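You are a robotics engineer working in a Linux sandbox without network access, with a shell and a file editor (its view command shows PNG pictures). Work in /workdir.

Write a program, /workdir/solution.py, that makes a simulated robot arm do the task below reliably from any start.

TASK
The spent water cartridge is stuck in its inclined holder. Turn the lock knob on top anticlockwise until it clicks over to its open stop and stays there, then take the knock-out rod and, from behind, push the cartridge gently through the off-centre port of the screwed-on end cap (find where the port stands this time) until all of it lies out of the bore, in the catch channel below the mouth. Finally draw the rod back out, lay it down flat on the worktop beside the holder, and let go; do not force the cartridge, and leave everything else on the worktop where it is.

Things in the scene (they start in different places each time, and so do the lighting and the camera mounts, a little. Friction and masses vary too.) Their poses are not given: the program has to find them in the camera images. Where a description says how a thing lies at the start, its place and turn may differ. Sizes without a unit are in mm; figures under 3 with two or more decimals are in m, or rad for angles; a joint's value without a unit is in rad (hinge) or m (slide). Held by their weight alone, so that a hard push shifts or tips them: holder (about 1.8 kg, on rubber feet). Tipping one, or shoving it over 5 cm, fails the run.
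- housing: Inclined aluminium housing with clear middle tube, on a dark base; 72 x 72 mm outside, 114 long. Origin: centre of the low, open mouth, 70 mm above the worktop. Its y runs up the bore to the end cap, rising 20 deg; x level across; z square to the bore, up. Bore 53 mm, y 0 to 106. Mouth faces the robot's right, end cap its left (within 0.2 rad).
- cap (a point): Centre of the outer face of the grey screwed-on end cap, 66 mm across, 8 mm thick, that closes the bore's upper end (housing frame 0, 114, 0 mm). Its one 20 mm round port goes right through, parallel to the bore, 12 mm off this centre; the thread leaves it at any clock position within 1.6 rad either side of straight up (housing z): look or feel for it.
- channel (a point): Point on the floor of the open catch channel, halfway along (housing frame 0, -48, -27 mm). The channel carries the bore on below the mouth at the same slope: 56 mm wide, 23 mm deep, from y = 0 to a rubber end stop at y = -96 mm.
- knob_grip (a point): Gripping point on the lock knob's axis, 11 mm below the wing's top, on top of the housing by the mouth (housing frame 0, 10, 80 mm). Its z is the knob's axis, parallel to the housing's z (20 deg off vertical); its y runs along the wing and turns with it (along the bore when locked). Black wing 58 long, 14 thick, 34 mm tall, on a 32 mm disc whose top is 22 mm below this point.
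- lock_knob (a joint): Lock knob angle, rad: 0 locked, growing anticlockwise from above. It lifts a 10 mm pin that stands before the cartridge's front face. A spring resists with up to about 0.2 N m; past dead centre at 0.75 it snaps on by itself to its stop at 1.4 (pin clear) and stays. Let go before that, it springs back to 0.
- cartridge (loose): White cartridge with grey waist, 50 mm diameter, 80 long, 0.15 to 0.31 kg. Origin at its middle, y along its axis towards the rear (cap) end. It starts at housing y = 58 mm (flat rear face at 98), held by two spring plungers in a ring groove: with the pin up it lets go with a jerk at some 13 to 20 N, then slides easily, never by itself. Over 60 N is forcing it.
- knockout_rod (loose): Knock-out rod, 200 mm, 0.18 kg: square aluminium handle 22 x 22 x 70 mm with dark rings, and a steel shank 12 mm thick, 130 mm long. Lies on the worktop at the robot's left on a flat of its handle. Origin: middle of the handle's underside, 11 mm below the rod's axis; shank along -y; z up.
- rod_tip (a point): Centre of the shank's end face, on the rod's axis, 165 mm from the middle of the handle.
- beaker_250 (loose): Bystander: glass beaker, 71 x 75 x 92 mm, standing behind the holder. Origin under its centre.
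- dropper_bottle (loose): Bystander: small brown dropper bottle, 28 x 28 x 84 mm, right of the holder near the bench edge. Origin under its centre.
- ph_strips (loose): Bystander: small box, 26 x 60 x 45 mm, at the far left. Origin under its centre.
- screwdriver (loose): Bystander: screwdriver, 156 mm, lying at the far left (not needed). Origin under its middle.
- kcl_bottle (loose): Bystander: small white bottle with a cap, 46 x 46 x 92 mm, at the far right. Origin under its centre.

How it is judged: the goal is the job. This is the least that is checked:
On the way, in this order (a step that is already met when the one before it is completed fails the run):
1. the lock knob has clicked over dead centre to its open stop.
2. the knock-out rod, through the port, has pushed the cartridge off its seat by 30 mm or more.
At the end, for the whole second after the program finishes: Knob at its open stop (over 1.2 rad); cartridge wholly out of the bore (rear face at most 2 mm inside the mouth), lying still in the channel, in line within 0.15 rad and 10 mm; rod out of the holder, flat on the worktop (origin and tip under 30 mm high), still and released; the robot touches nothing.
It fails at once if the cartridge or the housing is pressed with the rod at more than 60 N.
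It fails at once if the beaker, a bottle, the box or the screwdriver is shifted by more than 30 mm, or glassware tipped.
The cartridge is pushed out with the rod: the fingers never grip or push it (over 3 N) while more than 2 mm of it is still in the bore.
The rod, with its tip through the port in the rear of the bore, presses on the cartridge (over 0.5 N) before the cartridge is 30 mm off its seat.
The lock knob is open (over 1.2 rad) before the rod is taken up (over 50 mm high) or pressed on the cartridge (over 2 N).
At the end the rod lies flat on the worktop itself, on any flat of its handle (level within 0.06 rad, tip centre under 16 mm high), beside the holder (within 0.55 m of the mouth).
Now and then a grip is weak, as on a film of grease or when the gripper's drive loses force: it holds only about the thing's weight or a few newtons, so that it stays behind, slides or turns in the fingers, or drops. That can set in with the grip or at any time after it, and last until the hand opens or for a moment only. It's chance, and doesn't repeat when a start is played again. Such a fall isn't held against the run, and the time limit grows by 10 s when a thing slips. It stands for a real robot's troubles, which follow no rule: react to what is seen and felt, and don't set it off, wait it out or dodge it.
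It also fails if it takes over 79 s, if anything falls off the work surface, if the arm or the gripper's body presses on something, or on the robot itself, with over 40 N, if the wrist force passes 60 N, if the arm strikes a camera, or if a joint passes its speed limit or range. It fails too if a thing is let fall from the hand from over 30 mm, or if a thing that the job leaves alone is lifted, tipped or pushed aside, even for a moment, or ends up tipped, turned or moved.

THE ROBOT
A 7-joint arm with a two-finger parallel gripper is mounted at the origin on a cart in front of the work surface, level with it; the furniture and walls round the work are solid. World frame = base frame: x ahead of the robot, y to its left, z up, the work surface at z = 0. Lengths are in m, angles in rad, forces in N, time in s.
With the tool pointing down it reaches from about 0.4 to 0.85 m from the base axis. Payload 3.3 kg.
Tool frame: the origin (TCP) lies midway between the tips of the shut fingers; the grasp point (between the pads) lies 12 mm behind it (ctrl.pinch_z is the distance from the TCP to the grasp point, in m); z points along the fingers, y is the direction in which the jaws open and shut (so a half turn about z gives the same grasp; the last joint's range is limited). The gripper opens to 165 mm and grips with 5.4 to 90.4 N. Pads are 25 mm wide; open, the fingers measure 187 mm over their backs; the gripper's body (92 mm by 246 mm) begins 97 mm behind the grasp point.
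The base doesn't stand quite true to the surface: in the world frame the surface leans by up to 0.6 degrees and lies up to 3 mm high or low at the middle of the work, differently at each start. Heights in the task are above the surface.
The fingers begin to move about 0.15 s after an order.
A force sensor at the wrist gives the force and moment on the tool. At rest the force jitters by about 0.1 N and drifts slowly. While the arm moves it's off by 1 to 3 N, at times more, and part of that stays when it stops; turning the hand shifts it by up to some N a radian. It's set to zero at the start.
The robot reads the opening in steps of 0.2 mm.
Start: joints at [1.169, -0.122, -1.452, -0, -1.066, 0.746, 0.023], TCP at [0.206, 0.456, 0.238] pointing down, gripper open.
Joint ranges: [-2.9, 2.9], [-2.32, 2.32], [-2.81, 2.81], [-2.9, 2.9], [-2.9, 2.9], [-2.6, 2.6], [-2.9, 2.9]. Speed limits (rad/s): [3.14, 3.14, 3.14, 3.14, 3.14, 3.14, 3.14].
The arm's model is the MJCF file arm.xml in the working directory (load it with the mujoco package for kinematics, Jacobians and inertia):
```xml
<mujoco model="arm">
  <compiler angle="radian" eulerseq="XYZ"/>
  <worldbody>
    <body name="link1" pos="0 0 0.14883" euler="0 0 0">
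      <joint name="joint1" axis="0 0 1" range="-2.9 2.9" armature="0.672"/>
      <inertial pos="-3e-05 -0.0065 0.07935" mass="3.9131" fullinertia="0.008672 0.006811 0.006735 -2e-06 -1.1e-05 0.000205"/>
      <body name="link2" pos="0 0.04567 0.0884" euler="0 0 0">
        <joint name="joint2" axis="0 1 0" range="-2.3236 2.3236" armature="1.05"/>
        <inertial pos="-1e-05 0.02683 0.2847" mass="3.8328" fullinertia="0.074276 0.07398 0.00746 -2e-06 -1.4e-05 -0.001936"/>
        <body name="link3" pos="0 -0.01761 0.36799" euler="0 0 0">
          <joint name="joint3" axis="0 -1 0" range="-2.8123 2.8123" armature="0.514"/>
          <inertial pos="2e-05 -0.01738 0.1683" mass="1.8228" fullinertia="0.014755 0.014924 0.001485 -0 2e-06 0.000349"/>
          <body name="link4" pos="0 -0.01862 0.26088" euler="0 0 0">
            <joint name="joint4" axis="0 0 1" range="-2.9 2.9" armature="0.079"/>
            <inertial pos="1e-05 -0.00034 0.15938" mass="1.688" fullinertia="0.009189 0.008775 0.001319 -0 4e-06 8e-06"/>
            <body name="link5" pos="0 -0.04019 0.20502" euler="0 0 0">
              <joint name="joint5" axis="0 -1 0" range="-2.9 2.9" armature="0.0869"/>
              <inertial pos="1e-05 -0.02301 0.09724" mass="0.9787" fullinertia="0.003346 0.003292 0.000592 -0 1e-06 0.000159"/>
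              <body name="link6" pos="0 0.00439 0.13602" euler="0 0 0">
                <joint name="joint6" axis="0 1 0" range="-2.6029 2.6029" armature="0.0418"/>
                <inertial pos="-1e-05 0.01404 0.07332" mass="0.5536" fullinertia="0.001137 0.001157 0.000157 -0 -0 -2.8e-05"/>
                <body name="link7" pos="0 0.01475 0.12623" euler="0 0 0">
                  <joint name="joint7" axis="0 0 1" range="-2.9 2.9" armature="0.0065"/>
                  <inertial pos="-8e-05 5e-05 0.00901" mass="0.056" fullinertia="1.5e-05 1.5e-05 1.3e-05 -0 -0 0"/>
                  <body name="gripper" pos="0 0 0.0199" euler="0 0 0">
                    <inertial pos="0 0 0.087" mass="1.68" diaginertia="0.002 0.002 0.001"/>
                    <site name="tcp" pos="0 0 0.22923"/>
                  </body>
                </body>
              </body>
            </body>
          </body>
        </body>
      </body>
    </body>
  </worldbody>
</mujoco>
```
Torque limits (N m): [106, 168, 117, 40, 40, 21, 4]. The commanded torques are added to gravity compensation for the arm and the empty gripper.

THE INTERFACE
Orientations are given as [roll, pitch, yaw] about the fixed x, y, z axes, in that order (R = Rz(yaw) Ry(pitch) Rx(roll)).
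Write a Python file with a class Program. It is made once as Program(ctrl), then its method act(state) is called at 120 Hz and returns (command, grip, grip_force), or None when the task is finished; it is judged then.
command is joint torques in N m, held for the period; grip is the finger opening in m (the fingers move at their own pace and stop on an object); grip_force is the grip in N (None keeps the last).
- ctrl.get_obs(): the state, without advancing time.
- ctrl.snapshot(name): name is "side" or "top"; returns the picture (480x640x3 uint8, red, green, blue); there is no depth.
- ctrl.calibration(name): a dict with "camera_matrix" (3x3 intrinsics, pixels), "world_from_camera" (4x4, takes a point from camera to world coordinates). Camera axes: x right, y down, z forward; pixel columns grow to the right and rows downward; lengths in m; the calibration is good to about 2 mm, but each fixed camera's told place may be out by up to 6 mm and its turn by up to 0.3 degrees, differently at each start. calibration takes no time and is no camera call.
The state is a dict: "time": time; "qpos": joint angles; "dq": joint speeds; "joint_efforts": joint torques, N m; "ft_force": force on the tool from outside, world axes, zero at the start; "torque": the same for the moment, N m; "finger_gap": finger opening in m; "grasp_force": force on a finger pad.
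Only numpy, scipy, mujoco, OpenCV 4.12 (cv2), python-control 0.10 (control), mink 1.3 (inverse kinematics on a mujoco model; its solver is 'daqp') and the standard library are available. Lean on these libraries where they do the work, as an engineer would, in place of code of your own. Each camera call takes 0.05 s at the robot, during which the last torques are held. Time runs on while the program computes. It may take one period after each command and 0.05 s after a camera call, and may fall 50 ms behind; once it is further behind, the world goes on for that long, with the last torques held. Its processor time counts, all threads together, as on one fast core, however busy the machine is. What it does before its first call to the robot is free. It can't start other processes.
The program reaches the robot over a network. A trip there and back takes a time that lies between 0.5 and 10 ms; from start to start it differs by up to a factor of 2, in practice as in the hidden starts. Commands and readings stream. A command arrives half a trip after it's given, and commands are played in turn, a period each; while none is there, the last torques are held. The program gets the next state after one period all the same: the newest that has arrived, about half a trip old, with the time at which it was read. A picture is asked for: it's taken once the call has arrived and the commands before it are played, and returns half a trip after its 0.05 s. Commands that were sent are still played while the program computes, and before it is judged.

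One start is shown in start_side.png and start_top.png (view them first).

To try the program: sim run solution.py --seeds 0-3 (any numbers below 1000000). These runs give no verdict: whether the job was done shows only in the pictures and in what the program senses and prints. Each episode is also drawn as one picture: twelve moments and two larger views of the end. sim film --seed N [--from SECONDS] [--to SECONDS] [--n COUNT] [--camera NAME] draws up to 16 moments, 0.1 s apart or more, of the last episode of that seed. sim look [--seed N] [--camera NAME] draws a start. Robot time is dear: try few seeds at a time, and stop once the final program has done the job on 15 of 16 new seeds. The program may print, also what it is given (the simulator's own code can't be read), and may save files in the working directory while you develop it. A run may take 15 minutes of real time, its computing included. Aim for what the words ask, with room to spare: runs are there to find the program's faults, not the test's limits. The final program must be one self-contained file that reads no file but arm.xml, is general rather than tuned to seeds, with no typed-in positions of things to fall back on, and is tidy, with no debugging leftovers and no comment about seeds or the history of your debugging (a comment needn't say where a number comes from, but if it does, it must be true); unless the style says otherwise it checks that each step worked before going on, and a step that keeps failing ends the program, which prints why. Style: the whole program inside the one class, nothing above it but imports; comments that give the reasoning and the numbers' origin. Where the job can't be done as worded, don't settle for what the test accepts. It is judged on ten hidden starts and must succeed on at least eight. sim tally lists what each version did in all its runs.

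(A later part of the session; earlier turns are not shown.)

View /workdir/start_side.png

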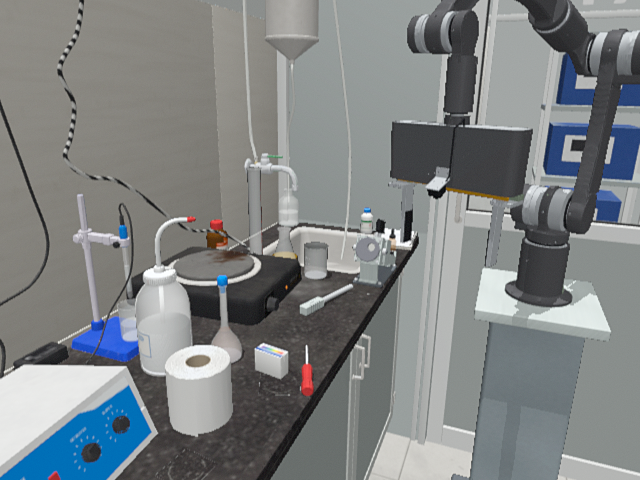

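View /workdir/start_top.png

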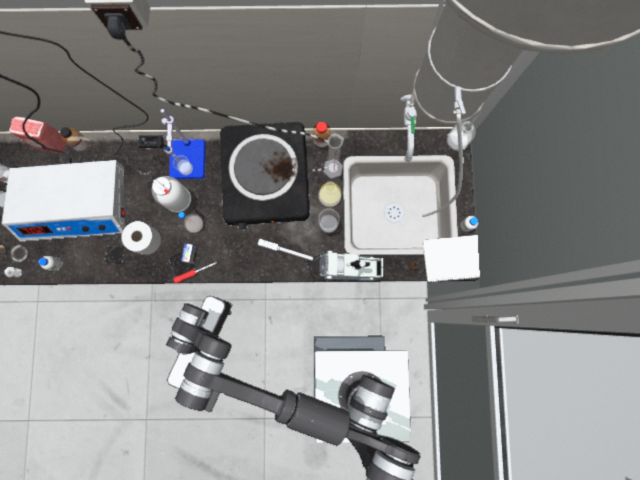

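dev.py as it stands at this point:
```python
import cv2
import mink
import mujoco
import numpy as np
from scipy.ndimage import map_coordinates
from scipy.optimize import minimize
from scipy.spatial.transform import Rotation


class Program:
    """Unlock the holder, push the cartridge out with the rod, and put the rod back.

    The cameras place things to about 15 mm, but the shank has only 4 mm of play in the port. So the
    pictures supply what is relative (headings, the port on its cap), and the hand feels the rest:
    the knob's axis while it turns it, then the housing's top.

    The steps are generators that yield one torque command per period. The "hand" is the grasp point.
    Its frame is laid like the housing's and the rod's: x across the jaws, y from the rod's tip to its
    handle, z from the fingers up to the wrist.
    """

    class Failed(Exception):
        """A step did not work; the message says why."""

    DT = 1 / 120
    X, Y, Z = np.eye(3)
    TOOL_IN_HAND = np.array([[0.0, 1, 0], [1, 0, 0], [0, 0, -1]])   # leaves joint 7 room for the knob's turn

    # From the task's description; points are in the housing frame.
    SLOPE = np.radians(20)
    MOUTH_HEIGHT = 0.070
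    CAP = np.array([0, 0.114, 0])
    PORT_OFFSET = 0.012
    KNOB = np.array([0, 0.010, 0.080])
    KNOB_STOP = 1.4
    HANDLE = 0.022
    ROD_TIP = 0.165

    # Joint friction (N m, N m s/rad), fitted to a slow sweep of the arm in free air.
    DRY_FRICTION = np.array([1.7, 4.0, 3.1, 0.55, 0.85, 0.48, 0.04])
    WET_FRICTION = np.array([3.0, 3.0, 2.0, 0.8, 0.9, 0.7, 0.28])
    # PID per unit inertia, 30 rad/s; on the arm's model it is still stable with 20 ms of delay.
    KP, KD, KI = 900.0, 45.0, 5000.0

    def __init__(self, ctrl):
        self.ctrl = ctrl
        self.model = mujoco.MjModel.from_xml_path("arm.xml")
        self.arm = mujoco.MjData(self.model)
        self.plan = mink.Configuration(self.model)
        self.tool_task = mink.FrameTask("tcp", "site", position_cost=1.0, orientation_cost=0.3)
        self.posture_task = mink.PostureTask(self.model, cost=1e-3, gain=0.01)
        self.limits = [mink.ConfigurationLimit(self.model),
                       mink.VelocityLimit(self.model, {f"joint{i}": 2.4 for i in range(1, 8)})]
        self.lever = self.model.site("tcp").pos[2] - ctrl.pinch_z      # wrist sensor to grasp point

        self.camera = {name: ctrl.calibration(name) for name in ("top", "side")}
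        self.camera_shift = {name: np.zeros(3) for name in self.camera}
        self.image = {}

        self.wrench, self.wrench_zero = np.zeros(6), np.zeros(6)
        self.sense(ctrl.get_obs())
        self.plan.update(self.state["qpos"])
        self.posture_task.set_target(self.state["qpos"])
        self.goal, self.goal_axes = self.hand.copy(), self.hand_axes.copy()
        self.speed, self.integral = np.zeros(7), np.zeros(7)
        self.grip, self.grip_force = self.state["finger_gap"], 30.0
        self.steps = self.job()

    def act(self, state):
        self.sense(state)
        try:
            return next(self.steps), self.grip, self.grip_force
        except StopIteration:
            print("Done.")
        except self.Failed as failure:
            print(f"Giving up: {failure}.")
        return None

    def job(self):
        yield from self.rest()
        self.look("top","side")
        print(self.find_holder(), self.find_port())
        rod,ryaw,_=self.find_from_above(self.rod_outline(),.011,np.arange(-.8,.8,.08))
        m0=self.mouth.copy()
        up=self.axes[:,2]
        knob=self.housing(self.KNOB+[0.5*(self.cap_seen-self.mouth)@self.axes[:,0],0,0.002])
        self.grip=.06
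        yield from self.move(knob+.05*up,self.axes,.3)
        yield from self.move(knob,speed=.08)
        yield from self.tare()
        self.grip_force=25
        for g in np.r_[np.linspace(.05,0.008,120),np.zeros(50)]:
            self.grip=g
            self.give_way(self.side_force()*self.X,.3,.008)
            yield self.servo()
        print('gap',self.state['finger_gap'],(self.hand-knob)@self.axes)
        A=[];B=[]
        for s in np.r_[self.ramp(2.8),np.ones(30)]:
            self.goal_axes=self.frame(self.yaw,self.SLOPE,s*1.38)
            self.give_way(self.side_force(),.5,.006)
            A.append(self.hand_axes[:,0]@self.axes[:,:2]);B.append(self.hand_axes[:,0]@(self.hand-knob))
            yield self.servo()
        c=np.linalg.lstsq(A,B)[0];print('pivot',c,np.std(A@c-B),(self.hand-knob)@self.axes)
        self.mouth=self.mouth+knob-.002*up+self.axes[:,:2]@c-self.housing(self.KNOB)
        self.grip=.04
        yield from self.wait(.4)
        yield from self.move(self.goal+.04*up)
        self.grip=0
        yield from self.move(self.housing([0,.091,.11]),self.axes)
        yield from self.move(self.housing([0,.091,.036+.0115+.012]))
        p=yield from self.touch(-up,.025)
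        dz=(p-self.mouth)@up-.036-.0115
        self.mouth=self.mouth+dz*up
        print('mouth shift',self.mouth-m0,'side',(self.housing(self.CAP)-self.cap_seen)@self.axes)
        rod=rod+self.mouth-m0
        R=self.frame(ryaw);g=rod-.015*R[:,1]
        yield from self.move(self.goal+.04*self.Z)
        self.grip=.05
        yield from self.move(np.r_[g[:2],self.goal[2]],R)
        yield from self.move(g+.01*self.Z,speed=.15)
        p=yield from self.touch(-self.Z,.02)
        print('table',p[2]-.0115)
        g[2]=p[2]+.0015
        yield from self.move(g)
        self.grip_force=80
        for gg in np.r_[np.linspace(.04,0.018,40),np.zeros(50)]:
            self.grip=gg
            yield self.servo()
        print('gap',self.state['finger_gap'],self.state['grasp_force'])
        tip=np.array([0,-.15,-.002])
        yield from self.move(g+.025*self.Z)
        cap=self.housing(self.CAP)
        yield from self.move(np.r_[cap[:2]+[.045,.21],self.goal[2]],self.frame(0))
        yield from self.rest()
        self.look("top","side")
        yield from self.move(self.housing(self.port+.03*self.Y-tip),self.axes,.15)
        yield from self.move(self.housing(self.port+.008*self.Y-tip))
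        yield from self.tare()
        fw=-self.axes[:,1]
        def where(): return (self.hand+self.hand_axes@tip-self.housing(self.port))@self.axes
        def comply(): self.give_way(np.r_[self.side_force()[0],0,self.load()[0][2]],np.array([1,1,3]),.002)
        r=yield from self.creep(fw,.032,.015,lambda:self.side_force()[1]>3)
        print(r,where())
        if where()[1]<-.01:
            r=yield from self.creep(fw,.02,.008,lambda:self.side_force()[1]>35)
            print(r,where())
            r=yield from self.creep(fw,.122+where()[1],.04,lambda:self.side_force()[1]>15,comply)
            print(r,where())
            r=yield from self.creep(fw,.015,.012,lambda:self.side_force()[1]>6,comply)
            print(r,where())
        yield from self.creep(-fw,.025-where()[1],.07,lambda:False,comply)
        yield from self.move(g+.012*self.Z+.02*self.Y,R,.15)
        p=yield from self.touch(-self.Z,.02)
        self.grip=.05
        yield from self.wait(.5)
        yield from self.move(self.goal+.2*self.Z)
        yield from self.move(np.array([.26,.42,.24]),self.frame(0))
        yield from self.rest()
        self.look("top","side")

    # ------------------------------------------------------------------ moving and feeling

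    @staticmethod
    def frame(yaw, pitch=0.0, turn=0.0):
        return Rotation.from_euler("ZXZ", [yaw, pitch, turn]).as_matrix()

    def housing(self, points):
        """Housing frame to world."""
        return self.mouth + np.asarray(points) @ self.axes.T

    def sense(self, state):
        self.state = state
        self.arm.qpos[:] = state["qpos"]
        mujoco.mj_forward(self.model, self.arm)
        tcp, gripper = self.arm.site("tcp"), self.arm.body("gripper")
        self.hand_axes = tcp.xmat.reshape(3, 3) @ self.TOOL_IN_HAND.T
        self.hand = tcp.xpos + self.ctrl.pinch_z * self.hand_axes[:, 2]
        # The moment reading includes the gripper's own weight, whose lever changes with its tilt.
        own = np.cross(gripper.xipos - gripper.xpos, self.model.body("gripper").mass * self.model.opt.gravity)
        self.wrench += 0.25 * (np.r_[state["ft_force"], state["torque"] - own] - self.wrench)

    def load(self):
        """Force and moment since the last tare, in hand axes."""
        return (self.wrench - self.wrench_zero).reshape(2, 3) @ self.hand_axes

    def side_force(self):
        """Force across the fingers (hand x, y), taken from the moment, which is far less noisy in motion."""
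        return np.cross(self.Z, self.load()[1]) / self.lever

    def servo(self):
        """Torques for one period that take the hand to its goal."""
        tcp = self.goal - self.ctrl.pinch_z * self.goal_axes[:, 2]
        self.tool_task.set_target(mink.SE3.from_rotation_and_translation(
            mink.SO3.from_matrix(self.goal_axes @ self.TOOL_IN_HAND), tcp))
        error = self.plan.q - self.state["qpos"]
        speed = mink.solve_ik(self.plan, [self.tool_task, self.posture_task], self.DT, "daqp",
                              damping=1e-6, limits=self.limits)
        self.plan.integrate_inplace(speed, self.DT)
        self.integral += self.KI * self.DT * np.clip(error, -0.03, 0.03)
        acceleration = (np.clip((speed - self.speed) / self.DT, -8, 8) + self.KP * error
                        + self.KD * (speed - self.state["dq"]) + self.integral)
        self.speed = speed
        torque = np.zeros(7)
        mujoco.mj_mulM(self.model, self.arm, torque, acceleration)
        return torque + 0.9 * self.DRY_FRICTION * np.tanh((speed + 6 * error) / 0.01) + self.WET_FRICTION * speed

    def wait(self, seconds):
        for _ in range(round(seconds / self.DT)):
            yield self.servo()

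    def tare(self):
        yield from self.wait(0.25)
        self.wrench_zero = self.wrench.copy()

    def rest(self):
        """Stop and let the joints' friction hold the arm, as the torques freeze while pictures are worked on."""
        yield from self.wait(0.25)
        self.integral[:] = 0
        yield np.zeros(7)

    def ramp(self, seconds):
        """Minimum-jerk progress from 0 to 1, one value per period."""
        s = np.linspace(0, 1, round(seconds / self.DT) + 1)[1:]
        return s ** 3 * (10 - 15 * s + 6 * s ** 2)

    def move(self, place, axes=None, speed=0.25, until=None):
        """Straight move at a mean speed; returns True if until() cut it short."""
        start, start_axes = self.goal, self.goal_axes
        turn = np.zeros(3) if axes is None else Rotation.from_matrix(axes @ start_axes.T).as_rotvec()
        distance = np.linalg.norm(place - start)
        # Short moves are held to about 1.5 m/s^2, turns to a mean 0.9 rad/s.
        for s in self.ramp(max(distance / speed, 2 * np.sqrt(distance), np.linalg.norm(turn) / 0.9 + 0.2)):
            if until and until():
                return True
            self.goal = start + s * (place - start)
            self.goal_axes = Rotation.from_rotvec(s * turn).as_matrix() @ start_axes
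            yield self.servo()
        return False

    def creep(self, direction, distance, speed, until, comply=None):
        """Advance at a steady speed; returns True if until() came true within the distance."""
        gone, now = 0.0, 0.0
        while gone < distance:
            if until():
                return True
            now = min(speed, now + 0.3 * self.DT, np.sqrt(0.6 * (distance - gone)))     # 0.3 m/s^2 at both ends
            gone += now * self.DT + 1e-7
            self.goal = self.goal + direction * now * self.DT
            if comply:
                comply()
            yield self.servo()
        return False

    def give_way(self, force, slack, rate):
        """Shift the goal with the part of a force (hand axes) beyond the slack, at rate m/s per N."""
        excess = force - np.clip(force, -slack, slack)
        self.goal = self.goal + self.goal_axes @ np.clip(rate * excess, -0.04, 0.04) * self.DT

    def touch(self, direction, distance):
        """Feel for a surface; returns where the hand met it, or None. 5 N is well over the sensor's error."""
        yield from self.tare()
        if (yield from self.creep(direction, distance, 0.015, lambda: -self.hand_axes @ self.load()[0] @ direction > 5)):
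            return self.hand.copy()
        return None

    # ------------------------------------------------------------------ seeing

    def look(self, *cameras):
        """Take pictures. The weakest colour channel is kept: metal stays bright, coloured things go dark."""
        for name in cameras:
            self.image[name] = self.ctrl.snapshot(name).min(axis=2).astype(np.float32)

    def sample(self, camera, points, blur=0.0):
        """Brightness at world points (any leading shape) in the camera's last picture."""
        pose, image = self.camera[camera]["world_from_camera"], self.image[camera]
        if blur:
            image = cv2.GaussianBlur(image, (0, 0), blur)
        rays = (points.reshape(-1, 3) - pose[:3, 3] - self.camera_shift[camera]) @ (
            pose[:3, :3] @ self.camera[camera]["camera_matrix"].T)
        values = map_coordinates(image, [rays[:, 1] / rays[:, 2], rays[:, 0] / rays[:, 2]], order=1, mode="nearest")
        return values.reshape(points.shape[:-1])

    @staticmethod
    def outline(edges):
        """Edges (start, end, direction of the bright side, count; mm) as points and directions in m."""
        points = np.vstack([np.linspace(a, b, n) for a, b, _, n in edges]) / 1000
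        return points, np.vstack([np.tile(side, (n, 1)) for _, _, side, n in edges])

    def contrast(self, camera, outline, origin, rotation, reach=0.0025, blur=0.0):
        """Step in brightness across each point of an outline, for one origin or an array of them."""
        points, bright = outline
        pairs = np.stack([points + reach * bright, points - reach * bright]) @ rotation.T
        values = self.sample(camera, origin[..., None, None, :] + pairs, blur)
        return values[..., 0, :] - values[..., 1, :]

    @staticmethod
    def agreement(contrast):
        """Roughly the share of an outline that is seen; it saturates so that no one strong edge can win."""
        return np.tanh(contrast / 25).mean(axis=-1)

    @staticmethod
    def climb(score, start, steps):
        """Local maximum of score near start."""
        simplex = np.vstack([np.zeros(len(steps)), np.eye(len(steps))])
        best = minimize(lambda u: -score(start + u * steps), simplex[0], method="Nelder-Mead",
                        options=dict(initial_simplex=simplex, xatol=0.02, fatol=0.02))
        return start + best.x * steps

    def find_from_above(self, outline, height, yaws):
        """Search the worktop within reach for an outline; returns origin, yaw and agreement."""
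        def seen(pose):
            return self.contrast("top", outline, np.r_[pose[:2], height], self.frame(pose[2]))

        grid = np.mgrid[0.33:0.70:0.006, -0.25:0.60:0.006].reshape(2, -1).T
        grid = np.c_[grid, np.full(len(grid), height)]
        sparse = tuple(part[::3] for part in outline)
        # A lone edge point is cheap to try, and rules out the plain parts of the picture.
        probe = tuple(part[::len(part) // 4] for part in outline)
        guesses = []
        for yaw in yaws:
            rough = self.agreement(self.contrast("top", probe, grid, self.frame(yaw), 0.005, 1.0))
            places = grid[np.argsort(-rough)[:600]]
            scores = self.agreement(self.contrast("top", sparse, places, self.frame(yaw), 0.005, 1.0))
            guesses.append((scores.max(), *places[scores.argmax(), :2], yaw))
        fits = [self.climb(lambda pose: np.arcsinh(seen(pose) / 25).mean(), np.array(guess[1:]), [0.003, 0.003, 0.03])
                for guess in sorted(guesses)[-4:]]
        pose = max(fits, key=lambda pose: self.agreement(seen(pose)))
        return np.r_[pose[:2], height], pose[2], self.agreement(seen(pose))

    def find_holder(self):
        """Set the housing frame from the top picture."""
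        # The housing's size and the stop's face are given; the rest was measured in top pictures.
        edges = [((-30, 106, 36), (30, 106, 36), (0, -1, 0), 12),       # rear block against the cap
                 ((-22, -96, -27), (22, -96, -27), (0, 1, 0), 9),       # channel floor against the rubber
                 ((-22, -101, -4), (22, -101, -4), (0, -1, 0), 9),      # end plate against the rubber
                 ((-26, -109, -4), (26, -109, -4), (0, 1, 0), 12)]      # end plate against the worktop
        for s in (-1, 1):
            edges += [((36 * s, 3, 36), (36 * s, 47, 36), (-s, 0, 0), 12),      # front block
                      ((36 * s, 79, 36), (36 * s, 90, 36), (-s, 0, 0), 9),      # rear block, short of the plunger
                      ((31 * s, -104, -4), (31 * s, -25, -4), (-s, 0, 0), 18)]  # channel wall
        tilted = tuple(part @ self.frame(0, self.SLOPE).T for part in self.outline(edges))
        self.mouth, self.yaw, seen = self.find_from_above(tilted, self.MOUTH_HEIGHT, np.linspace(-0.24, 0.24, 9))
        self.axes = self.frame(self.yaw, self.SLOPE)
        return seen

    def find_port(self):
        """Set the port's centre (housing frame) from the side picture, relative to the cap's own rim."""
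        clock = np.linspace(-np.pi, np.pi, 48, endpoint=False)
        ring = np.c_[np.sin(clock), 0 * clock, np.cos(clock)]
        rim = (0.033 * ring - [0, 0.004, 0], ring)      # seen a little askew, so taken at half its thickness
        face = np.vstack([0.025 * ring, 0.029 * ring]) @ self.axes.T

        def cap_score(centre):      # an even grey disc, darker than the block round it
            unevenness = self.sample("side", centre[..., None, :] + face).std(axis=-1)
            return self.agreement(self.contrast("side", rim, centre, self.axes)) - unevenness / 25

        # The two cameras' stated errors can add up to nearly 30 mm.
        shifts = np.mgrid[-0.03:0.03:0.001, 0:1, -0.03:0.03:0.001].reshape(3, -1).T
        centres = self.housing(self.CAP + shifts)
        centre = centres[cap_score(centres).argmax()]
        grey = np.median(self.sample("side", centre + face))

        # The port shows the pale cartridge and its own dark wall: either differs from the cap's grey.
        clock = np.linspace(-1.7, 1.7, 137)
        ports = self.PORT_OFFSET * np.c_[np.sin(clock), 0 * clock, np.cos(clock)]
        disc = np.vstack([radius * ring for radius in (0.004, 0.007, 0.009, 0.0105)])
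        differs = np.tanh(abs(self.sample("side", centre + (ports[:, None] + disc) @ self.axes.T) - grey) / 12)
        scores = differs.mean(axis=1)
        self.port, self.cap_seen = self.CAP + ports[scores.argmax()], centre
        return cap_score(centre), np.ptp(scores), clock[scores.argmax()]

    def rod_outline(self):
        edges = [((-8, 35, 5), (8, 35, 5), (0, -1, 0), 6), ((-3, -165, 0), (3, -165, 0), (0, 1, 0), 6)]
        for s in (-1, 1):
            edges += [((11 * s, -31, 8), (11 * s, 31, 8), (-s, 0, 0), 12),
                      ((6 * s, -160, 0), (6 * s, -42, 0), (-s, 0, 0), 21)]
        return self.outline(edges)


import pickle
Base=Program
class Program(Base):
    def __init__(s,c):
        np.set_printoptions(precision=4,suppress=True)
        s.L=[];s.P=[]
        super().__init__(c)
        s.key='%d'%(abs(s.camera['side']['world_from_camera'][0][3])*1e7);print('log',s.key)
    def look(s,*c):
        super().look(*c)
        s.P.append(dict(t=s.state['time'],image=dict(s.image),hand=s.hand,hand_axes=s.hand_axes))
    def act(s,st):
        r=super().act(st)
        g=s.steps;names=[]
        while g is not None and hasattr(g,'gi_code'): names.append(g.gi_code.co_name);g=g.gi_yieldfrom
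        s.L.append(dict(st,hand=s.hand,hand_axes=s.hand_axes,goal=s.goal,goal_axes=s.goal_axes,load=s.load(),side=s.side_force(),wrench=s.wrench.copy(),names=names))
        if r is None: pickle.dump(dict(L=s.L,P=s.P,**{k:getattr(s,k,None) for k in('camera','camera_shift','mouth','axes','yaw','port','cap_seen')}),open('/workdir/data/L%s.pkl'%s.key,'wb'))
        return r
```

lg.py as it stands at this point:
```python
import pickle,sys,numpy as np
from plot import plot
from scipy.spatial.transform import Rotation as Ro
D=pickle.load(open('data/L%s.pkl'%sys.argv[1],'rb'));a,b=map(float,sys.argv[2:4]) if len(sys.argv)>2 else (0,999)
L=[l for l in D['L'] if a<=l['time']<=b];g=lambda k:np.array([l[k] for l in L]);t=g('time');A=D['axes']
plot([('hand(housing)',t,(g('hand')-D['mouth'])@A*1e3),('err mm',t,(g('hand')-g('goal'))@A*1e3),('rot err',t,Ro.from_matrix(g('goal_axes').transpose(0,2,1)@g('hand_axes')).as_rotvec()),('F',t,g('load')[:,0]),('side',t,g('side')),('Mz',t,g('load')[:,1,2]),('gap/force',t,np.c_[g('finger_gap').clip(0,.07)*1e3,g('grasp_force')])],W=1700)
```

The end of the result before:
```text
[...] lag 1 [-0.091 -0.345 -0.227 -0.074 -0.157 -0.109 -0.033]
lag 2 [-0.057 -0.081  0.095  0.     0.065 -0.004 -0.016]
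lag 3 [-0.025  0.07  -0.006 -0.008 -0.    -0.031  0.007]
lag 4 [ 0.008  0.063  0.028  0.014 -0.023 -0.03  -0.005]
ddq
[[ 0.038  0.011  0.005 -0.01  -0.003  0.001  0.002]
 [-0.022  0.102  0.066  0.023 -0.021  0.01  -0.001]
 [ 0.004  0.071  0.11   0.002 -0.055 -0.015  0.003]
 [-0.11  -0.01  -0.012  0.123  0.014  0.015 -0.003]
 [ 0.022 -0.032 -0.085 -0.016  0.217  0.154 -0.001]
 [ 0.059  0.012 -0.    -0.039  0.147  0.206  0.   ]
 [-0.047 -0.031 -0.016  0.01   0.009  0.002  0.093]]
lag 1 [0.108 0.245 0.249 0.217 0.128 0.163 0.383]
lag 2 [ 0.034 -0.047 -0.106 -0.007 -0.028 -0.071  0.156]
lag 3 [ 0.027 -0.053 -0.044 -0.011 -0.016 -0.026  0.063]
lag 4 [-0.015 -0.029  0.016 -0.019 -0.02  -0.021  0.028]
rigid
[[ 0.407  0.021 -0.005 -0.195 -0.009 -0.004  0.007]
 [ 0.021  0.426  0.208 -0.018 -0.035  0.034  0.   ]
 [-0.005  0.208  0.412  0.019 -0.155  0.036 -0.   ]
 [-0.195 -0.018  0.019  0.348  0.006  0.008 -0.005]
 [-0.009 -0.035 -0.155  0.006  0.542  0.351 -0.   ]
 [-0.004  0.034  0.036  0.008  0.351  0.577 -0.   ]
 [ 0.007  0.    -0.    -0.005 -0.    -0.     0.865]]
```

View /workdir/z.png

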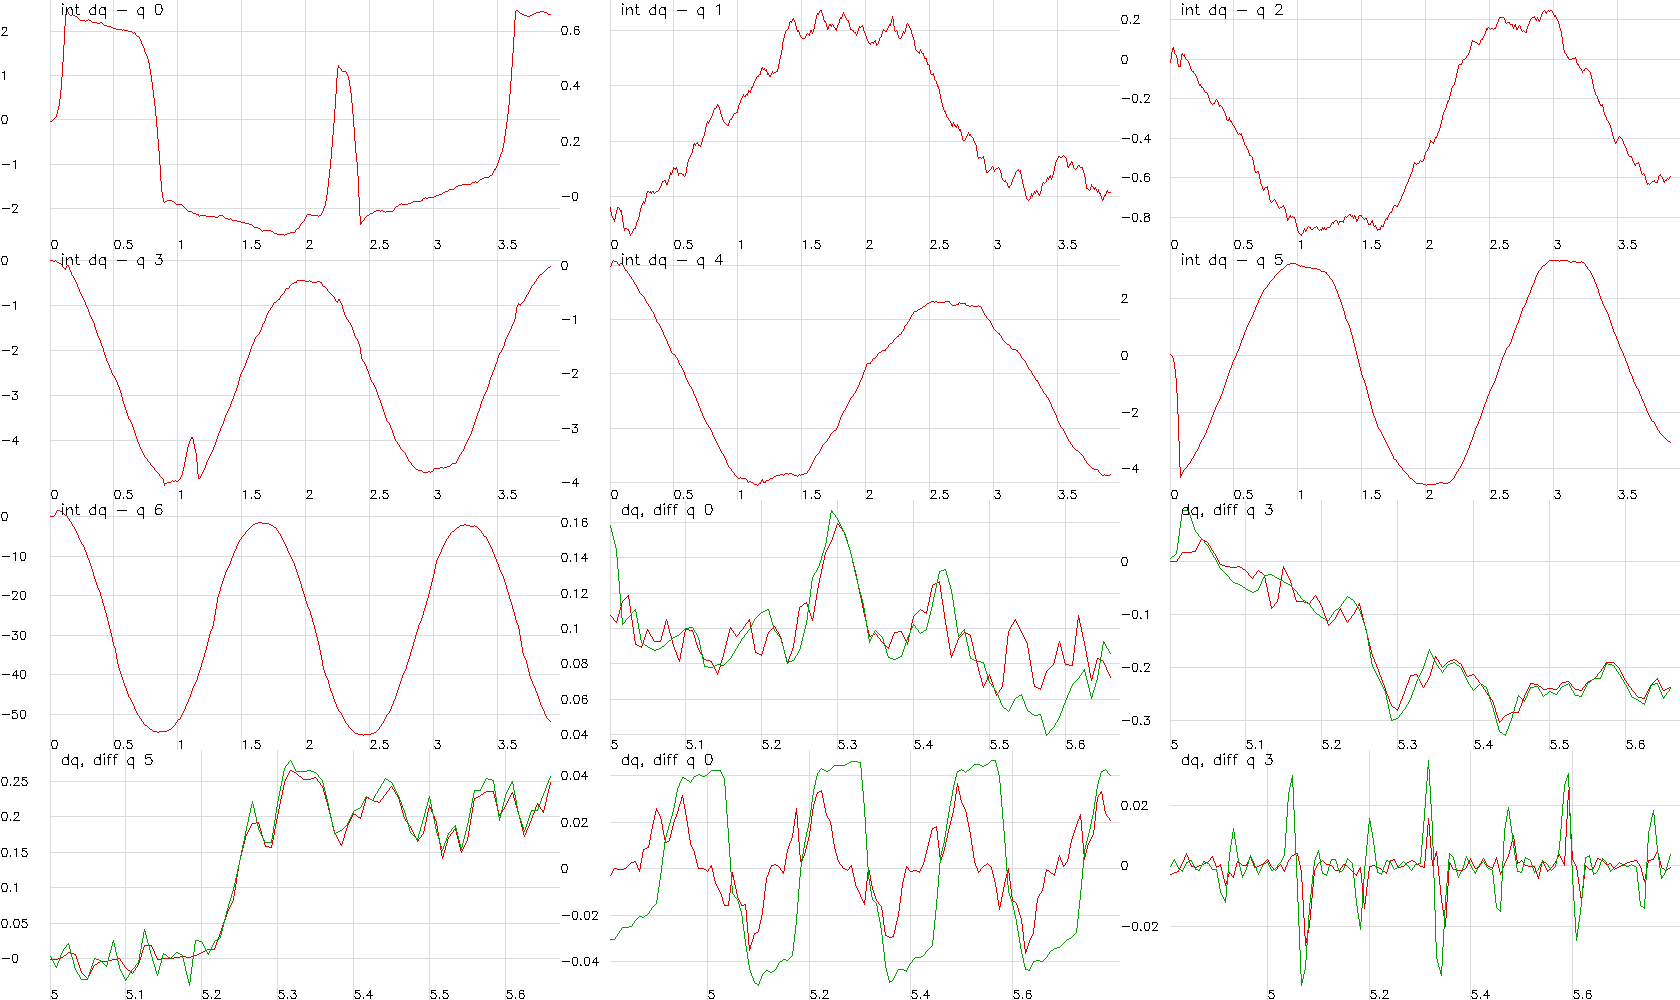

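```bash
cd /workdir; cat > tune.py <<'E'
import numpy as np,mujoco,re,scipy.linalg as sl
np.set_printoptions(precision=2,suppress=True,linewidth=200,floatmode='fixed')
FC=np.array([1.7,4,3.1,.55,.85,.48,.04]);FV=np.array([3,3,2,.8,.9,.7,.26]);LIM=np.array([106,168,117,40,40,21,4])
r=mujoco.MjModel.from_xml_path('arm.xml');rd=mujoco.MjData(r);e2=mujoco.MjData(r);A=r.dof_armature
def mk(tc,fs):
    x=re.sub(r'(<joint name="(\w+)" (axis="[^"]*")[^>]*>)',r'\1<joint name="\2b" \3 range="-.002 .002" armature="0.001" damping="0.05" solreflimit="%f 1" solimplimit=".95 .99 .001"/>'%tc,open('arm.xml').read())
    m=mujoco.MjModel.from_xml_string(x);m.opt.timestep=1/960;m.dof_frictionloss[::2]=FC*fs;m.dof_damping[::2]=FV;m.dof_solimp[:,:2]=.99;m.dof_solref[:,0]=.005;m.opt.integrator=3;return m
def run(kp,kd,ki,lam,bl,delay=1,fs=1,tc=.005,ident=False):
    m=mk(tc,fs);d=mujoco.MjData(m);q0=np.array([0.4,0,-1.65,0.2,-1.05,0.417,1.884]);d.qpos[::2]=q0;mujoco.mj_forward(m,d)
    I=np.zeros(7);Q=[np.zeros(7)]*delay;E=[];V=[];T=[];rng=np.random.default_rng(0);ql=q0
    for amp in(.2,.03,.01):
        dq=rng.normal(size=7)*amp
        for k in range(240):
            s=min(k/144,1);q=q0+dq*(10*s**3-15*s**4+6*s**5);v=dq*30*s*s*(1-s)**2/1.2;a=dq*60*s*(1-s)*(1-2*s)/1.44
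            qm=d.qpos[::2]+d.qpos[1::2];vl=(qm-ql)*120;ql=qm;vm=d.qvel[::2]+rng.normal(size=7)*.002;rd.qpos=qm;mujoco.mj_forward(r,rd)
            e=q-qm;I+=ki*e/120;t=np.zeros(7);mujoco.mj_mulM(r,rd,t,a+kp*e+kd*(v-bl*vl-(1-bl)*vm)+I)
            t+=.9*FC*np.tanh((v+lam*e)/.01)+FV*v
            if ident:t+=rng.normal(size=7)*np.array([2,2,1.5,.5,.5,.3,.05])*3
            for _ in range(8): Q.append(t);d.qfrc_applied[::2]=np.clip(Q.pop(0)+rd.qfrc_bias,-LIM,LIM);mujoco.mj_step(m,d)
            e2.qpos=q;mujoco.mj_kinematics(r,e2);E.append(np.linalg.norm(e2.site_xpos-rd.site_xpos)*1e3);V.append(vm);T.append(t)
        q0=q
    V=np.array(V);T=np.array(T)
    if ident:
        k=np.arange(10,700);B=np.linalg.lstsq(np.hstack([T[k-s] for s in range(5)]+[np.sign(V[k]),V[k]]),(V[k+1]-V[k])*120)[0];return np.diag(B[:7])*A,np.diag(B[7:14])*A
    E=np.reshape(E,(3,-1));return np.r_[E[1:].max(),E[:,-50:].max(),abs(np.diff(V[40:],axis=0)).max()]
for tc in(.003,.005,.008,.012): print(tc,*run(400,30,0,0,0,tc=tc,ident=True),run(900,45,5000,6,0,tc=tc))
for p in [(kp,kd,ki,lam,bl) for kp,kd,ki in((900,45,4000),(700,36,3000),(500,30,2000)) for lam in (0,3) for bl in (0,.4,.6,.8,1)]:
    print(p,*[run(*p,*c) for c in((1,1,.003),(1,1,.008),(5,.7,.005),(10,.7,.005),(10,1.3,.008))])
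E
python tune.py
```

```text
0.003 [0.64 0.23 0.23 0.40 0.40 0.47 0.59] [ 0.03 -0.00 -0.02 -0.06 -0.01 -0.04  0.01] [2.82 2.68 0.13]
0.005 [0.63 0.24 0.24 0.41 0.40 0.46 0.59] [-0.01 -0.02 -0.04 -0.08 -0.03 -0.03  0.00] [3.01 2.85 0.12]
0.008 [0.64 0.24 0.24 0.42 0.39 0.47 0.59] [-0.02 -0.02 -0.04 -0.09 -0.03 -0.02  0.01] [3.32 3.22 0.11]
0.012 [0.63 0.24 0.24 0.42 0.40 0.46 0.59] [-0.00 -0.01 -0.03 -0.09 -0.03 -0.03  0.01] [3.80 3.65 0.08]
(900, 45, 4000, 0, 0) [2.11 1.89 0.10] [2.67 2.49 0.09] [3.37 3.03 0.11] [9.58 8.48 3.21] [10.20  9.37  5.06]
(900, 45, 4000, 0, 0.4) [1.52 1.30 0.06] [1.69 1.46 0.08] [2.00 1.75 0.12] [2.66 2.34 0.14] [2.33 2.26 0.11]
(900, 45, 4000, 0, 0.6) [1.22 1.11 0.06] [1.27 1.22 0.10] [1.57 1.26 0.12] [2.04 1.74 0.13] [1.68 1.63 0.13]
(900, 45, 4000, 0, 0.8) [1.20 1.13 0.14] [1.44 1.32 0.09] [1.56 1.13 0.14] [2.05 1.85 0.16] [2.23 2.02 0.15]
(900, 45, 4000, 0, 1) [1.42 1.19 0.18] [1.35 1.09 0.26] [1.70 1.23 0.41] [2.54 2.14 0.64] [2.86 2.68 0.55]
(900, 45, 4000, 3, 0) [2.25 2.24 0.11] [3.12 2.98 0.12] [3.46 3.18 0.14] [11.57  8.60  3.34] [9.02 8.97 5.16]
(900, 45, 4000, 3, 0.4) [1.74 1.65 0.07] [1.86 1.82 0.06] [2.49 2.28 0.13] [2.93 2.99 0.17] [3.23 3.04 0.12]
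(900, 45, 4000, 3, 0.6) [1.33 1.20 0.07] [1.57 1.51 0.07] [2.04 1.85 0.13] [2.49 2.40 0.17] [2.76 2.78 0.13]
(900, 45, 4000, 3, 0.8) [1.33 1.27 0.14] [1.66 1.66 0.13] [1.84 1.70 0.15] [1.96 1.84 0.16] [2.57 2.32 0.18]
(900, 45, 4000, 3, 1) [1.31 1.14 0.26] [1.64 1.30 0.28] [1.77 1.47 0.50] [2.86 2.71 0.80] [3.55 3.26 0.69]
(700, 36, 3000, 0, 0) [1.96 1.68 0.08] [2.24 1.83 0.06] [2.69 2.37 0.10] [10.55  4.65  3.02] [7.82 6.89 4.37]
(700, 36, 3000, 0, 0.4) [1.48 1.45 0.05] [1.62 1.47 0.04] [1.72 1.45 0.06] [2.38 1.96 0.09] [2.25 1.71 0.06]
(700, 36, 3000, 0, 0.6) [1.49 1.19 0.05] [1.29 1.28 0.06] [1.60 1.39 0.06] [1.72 1.44 0.13] [1.67 1.45 0.10]
(700, 36, 3000, 0, 0.8) [1.32 1.32 0.07] [1.31 1.19 0.06] [1.63 1.14 0.10] [1.88 1.43 0.13] [1.80 1.52 0.17]
(700, 36, 3000, 0, 1) [1.26 1.26 0.14] [1.44 1.30 0.14] [1.75 1.46 0.20] [2.06 1.86 0.21] [2.39 2.08 0.15]
(700, 36, 3000, 3, 0) [2.32 1.81 0.09] [2.63 2.51 0.10] [3.27 3.09 0.12] [6.39 6.08 3.04] [7.03 7.03 4.53]
(700, 36, 3000, 3, 0.4) [1.72 1.40 0.05] [1.76 1.58 0.06] [2.33 2.31 0.07] [2.99 2.83 0.12] [2.56 2.48 0.09]
(700, 36, 3000, 3, 0.6) [1.37 1.23 0.05] [1.67 1.34 0.05] [1.76 1.75 0.09] [2.42 2.34 0.12] [1.90 1.90 0.07]
(700, 36, 3000, 3, 0.8) [1.35 1.21 0.07] [1.48 1.68 0.07] [1.84 1.61 0.15] [2.32 2.04 0.15] [2.57 2.33 0.15]
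(700, 36, 3000, 3, 1) [1.54 1.42 0.13] [1.93 1.83 0.15] [1.71 1.46 0.17] [2.22 2.01 0.40] [2.51 2.28 0.19]
(500, 30, 2000, 0, 0) [1.74 1.53 0.05] [2.24 1.85 0.05] [1.99 1.79 0.06] [5.13 4.35 3.03] [2.94 1.55 0.23]
(500, 30, 2000, 0, 0.4) [1.97 1.97 0.06] [1.86 1.86 0.03] [1.85 1.53 0.05] [1.74 1.74 0.08] [1.80 1.63 0.06]
(500, 30, 2000, 0, 0.6) [1.85 1.85 0.05] [1.48 1.47 0.03] [1.73 1.28 0.03] [1.67 1.49 0.05] [2.14 2.14 0.05]
(500, 30, 2000, 0, 0.8) [1.23 1.76 0.05] [1.72 1.72 0.04] [1.57 0.98 0.05] [1.68 1.25 0.10] [1.69 1.69 0.10]
(500, 30, 2000, 0, 1) [1.51 1.51 0.10] [1.52 1.32 0.14] [1.58 1.40 0.17] [2.07 1.64 0.15] [1.87 1.47 0.11]
(500, 30, 2000, 3, 0) [2.29 1.64 0.06] [2.40 1.82 0.05] [2.24 2.24 0.06] [5.90 4.92 3.07] [2.68 1.87 0.11]
(500, 30, 2000, 3, 0.4) [2.16 1.40 0.05] [1.88 1.43 0.03] [1.76 1.51 0.04] [2.38 2.13 0.07] [2.37 1.67 0.06]
(500, 30, 2000, 3, 0.6) [1.55 1.44 0.05] [1.41 1.30 0.03] [1.55 1.55 0.04] [2.04 1.84 0.06] [1.80 1.64 0.04]
(500, 30, 2000, 3, 0.8) [1.28 1.42 0.04] [1.28 1.17 0.04] [1.59 1.44 0.06] [2.06 1.90 0.08] [1.80 1.57 0.09]
(500, 30, 2000, 3, 1) [1.23 1.18 0.13] [1.49 1.67 0.08] [1.91 1.63 0.15] [2.07 1.79 0.14] [1.84 1.96 0.16]
```

```bash
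cd /workdir; python - <<'E'
def sub(f,*ps):
    s=open(f).read()
    for a,b in ps:
        assert a in s,a;s=s.replace(a,b)
    open(f,'w').write(s)
sub('head.part',('900.0, 45.0, 5000.0','700.0, 36.0, 3000.0'),("30 rad/s; on the arm's model it is still stable with 20 ms of delay.","26 rad/s; stable on a model of the arm with backlash and 10 ms of delay."),
("        self.sense(ctrl.get_obs())\n","        self.state = ctrl.get_obs()\n        self.sense(self.state)\n"))
sub('mot.part',("        self.state = state\n",'''        # dq is read at the motors and qpos at the links, with some 4 mrad of backlash between them.
        # Damping the light motors alone makes them chatter, so the links' speed gets the larger share.
        elapsed = max(state["time"] - self.state["time"], self.DT)
        self.joint_speed = 0.35 * state["dq"] + 0.65 * (state["qpos"] - self.state["qpos"]) / elapsed
        self.state = state
'''),('speed - self.state["dq"]','speed - self.joint_speed'),('(speed + 6 * error) / 0.01','speed / 0.01'))
sub('job.part',("self.give_way(self.side_force(),.5,.006)","self.give_way(self.side_force()+self.Z*self.load()[0],np.array([.5,.5,2]),np.array([.006,.006,.0005]))"))
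E
cat head.part job.part mot.part vis.part dev.part > dev.py; sim run dev.py --seeds 11; python lg.py 1181936
```

View /workdir/z.png

```text
seed 11: ran (38.06 s, 0.51 s of it while the program computed)
  peaks (forces smoothed over 0.04 s; joint_speed as a share of its limit): {'wrist_N': 5.81, 'joint_speed': 0.54}
  printed:
    log 1181936
    0.7374504 (np.float32(0.6513601), np.float32(0.72095555), np.float64(-0.8))
    gap 0.013949999999999999 [-0.0024  0.0001 -0.0002]
    pivot [-0.0026  0.0032] 9.518596401920239e-05 [ 0.0009  0.0026 -0.0002]
    mouth shift [ 0.009   0.0028 -0.0026] side [-0.0136  0.0032 -0.001 ]
    table -0.00363075464964328
    gap 0.021575999999999998 79.99554991722107
    True [-0.0001 -0.0175 -0.0005]
    False [ 0.0001 -0.0394  0.    ]
    False [ 0.0001 -0.1219  0.    ]
    True [-0.0008 -0.129  -0.001 ]
    Done.
seed 11 drawn, picture: /workdir/pics/film_15_11.png
1 run
```

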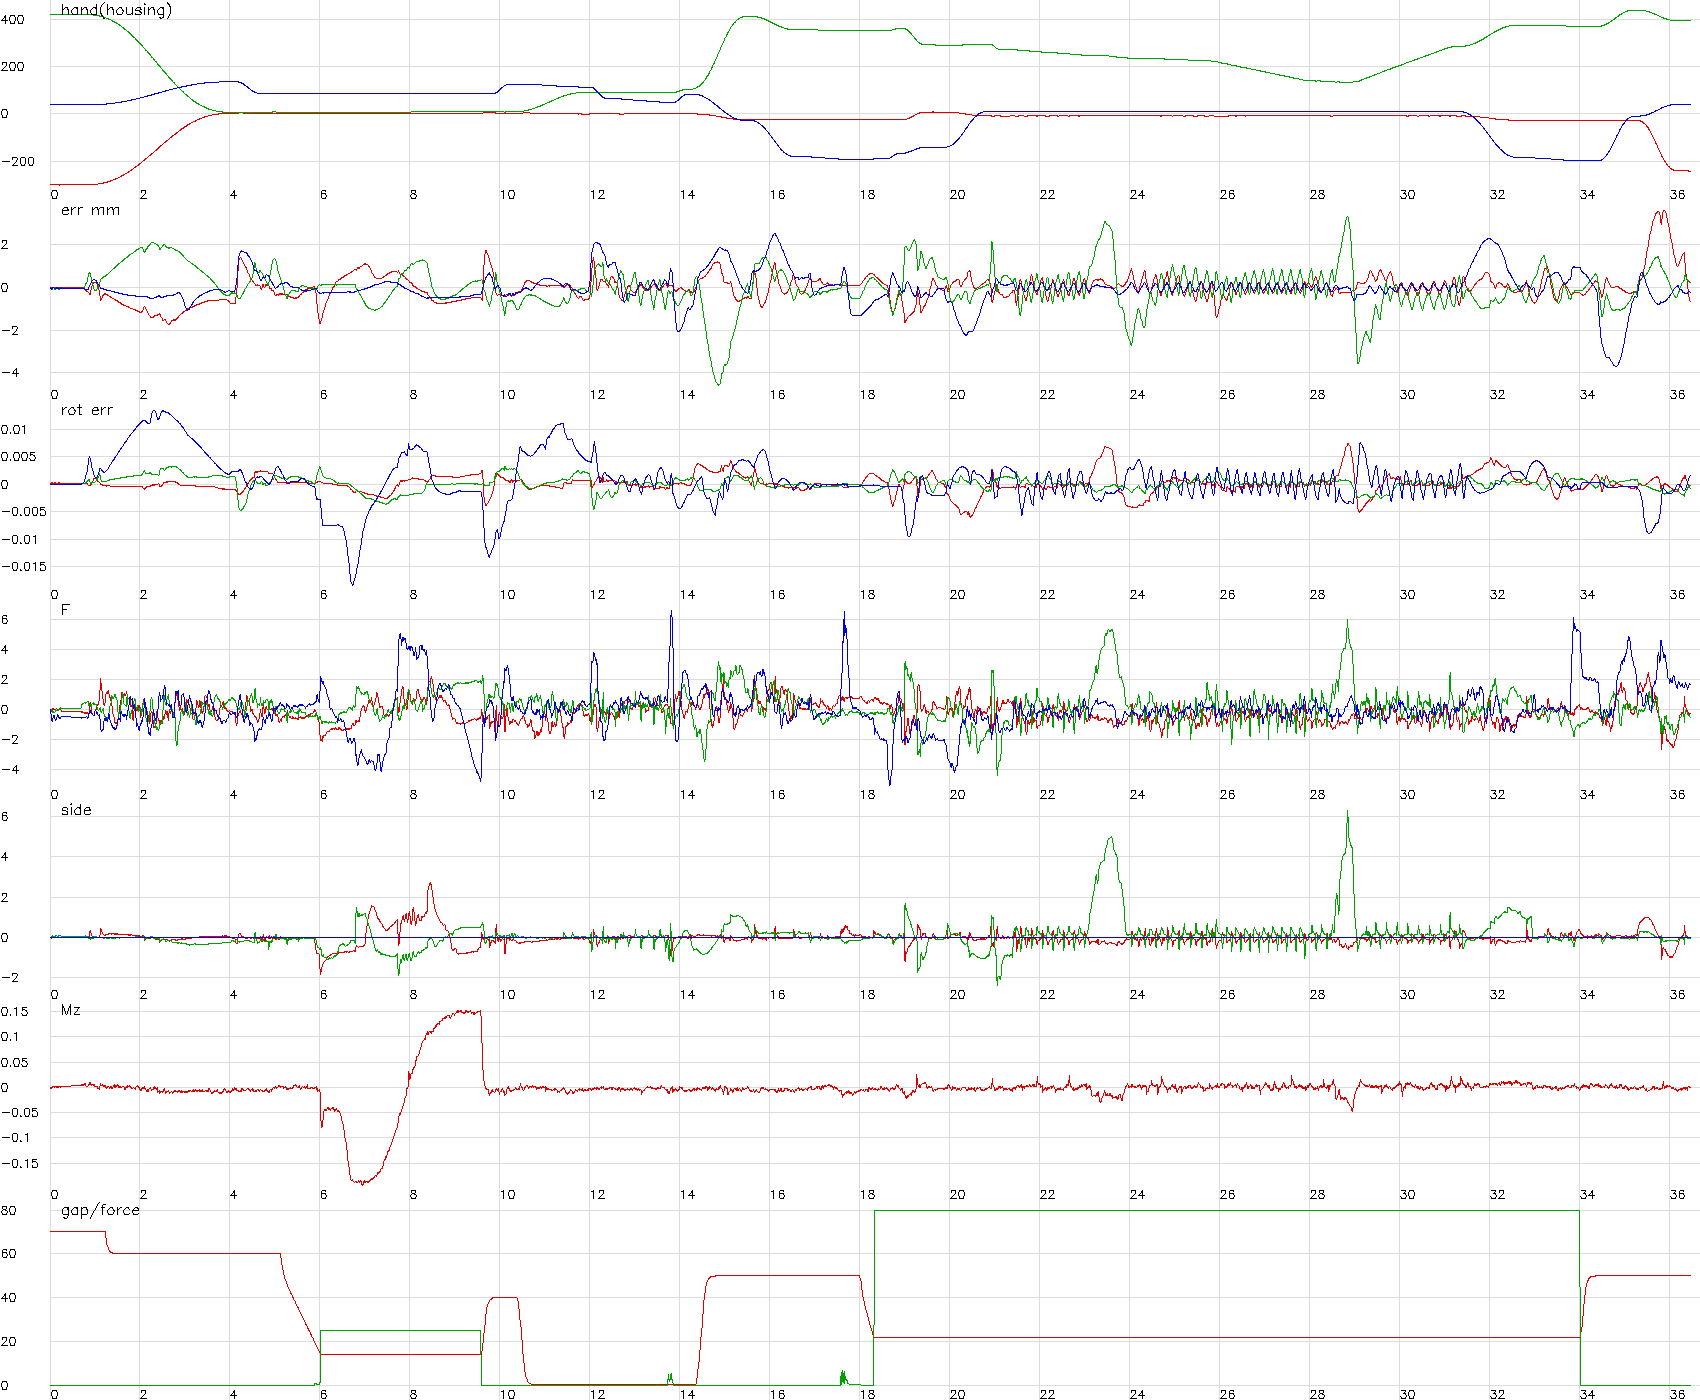

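```bash
cd /workdir; cat > pv.py <<'E'
import pickle,sys,cv2,numpy as np
R=[]
for k in sys.argv[1:]:
    for p in pickle.load(open('data/L%s.pkl'%k,'rb'))['P'][1:]:
        a=cv2.resize(cv2.hconcat([p['image']['top'][195:325,220:420],p['image']['side'][205:335,260:440]]),None,fx=3.4,fy=3.4,interpolation=cv2.INTER_CUBIC).clip(0,255).astype('u1');cv2.putText(a,'%.1f'%p['t'],(5,20),0,.7,255,2);R.append(a)
cv2.imwrite('z.png',cv2.vconcat(R))
E
python pv.py 1149270 1181936
```

View /workdir/z.png

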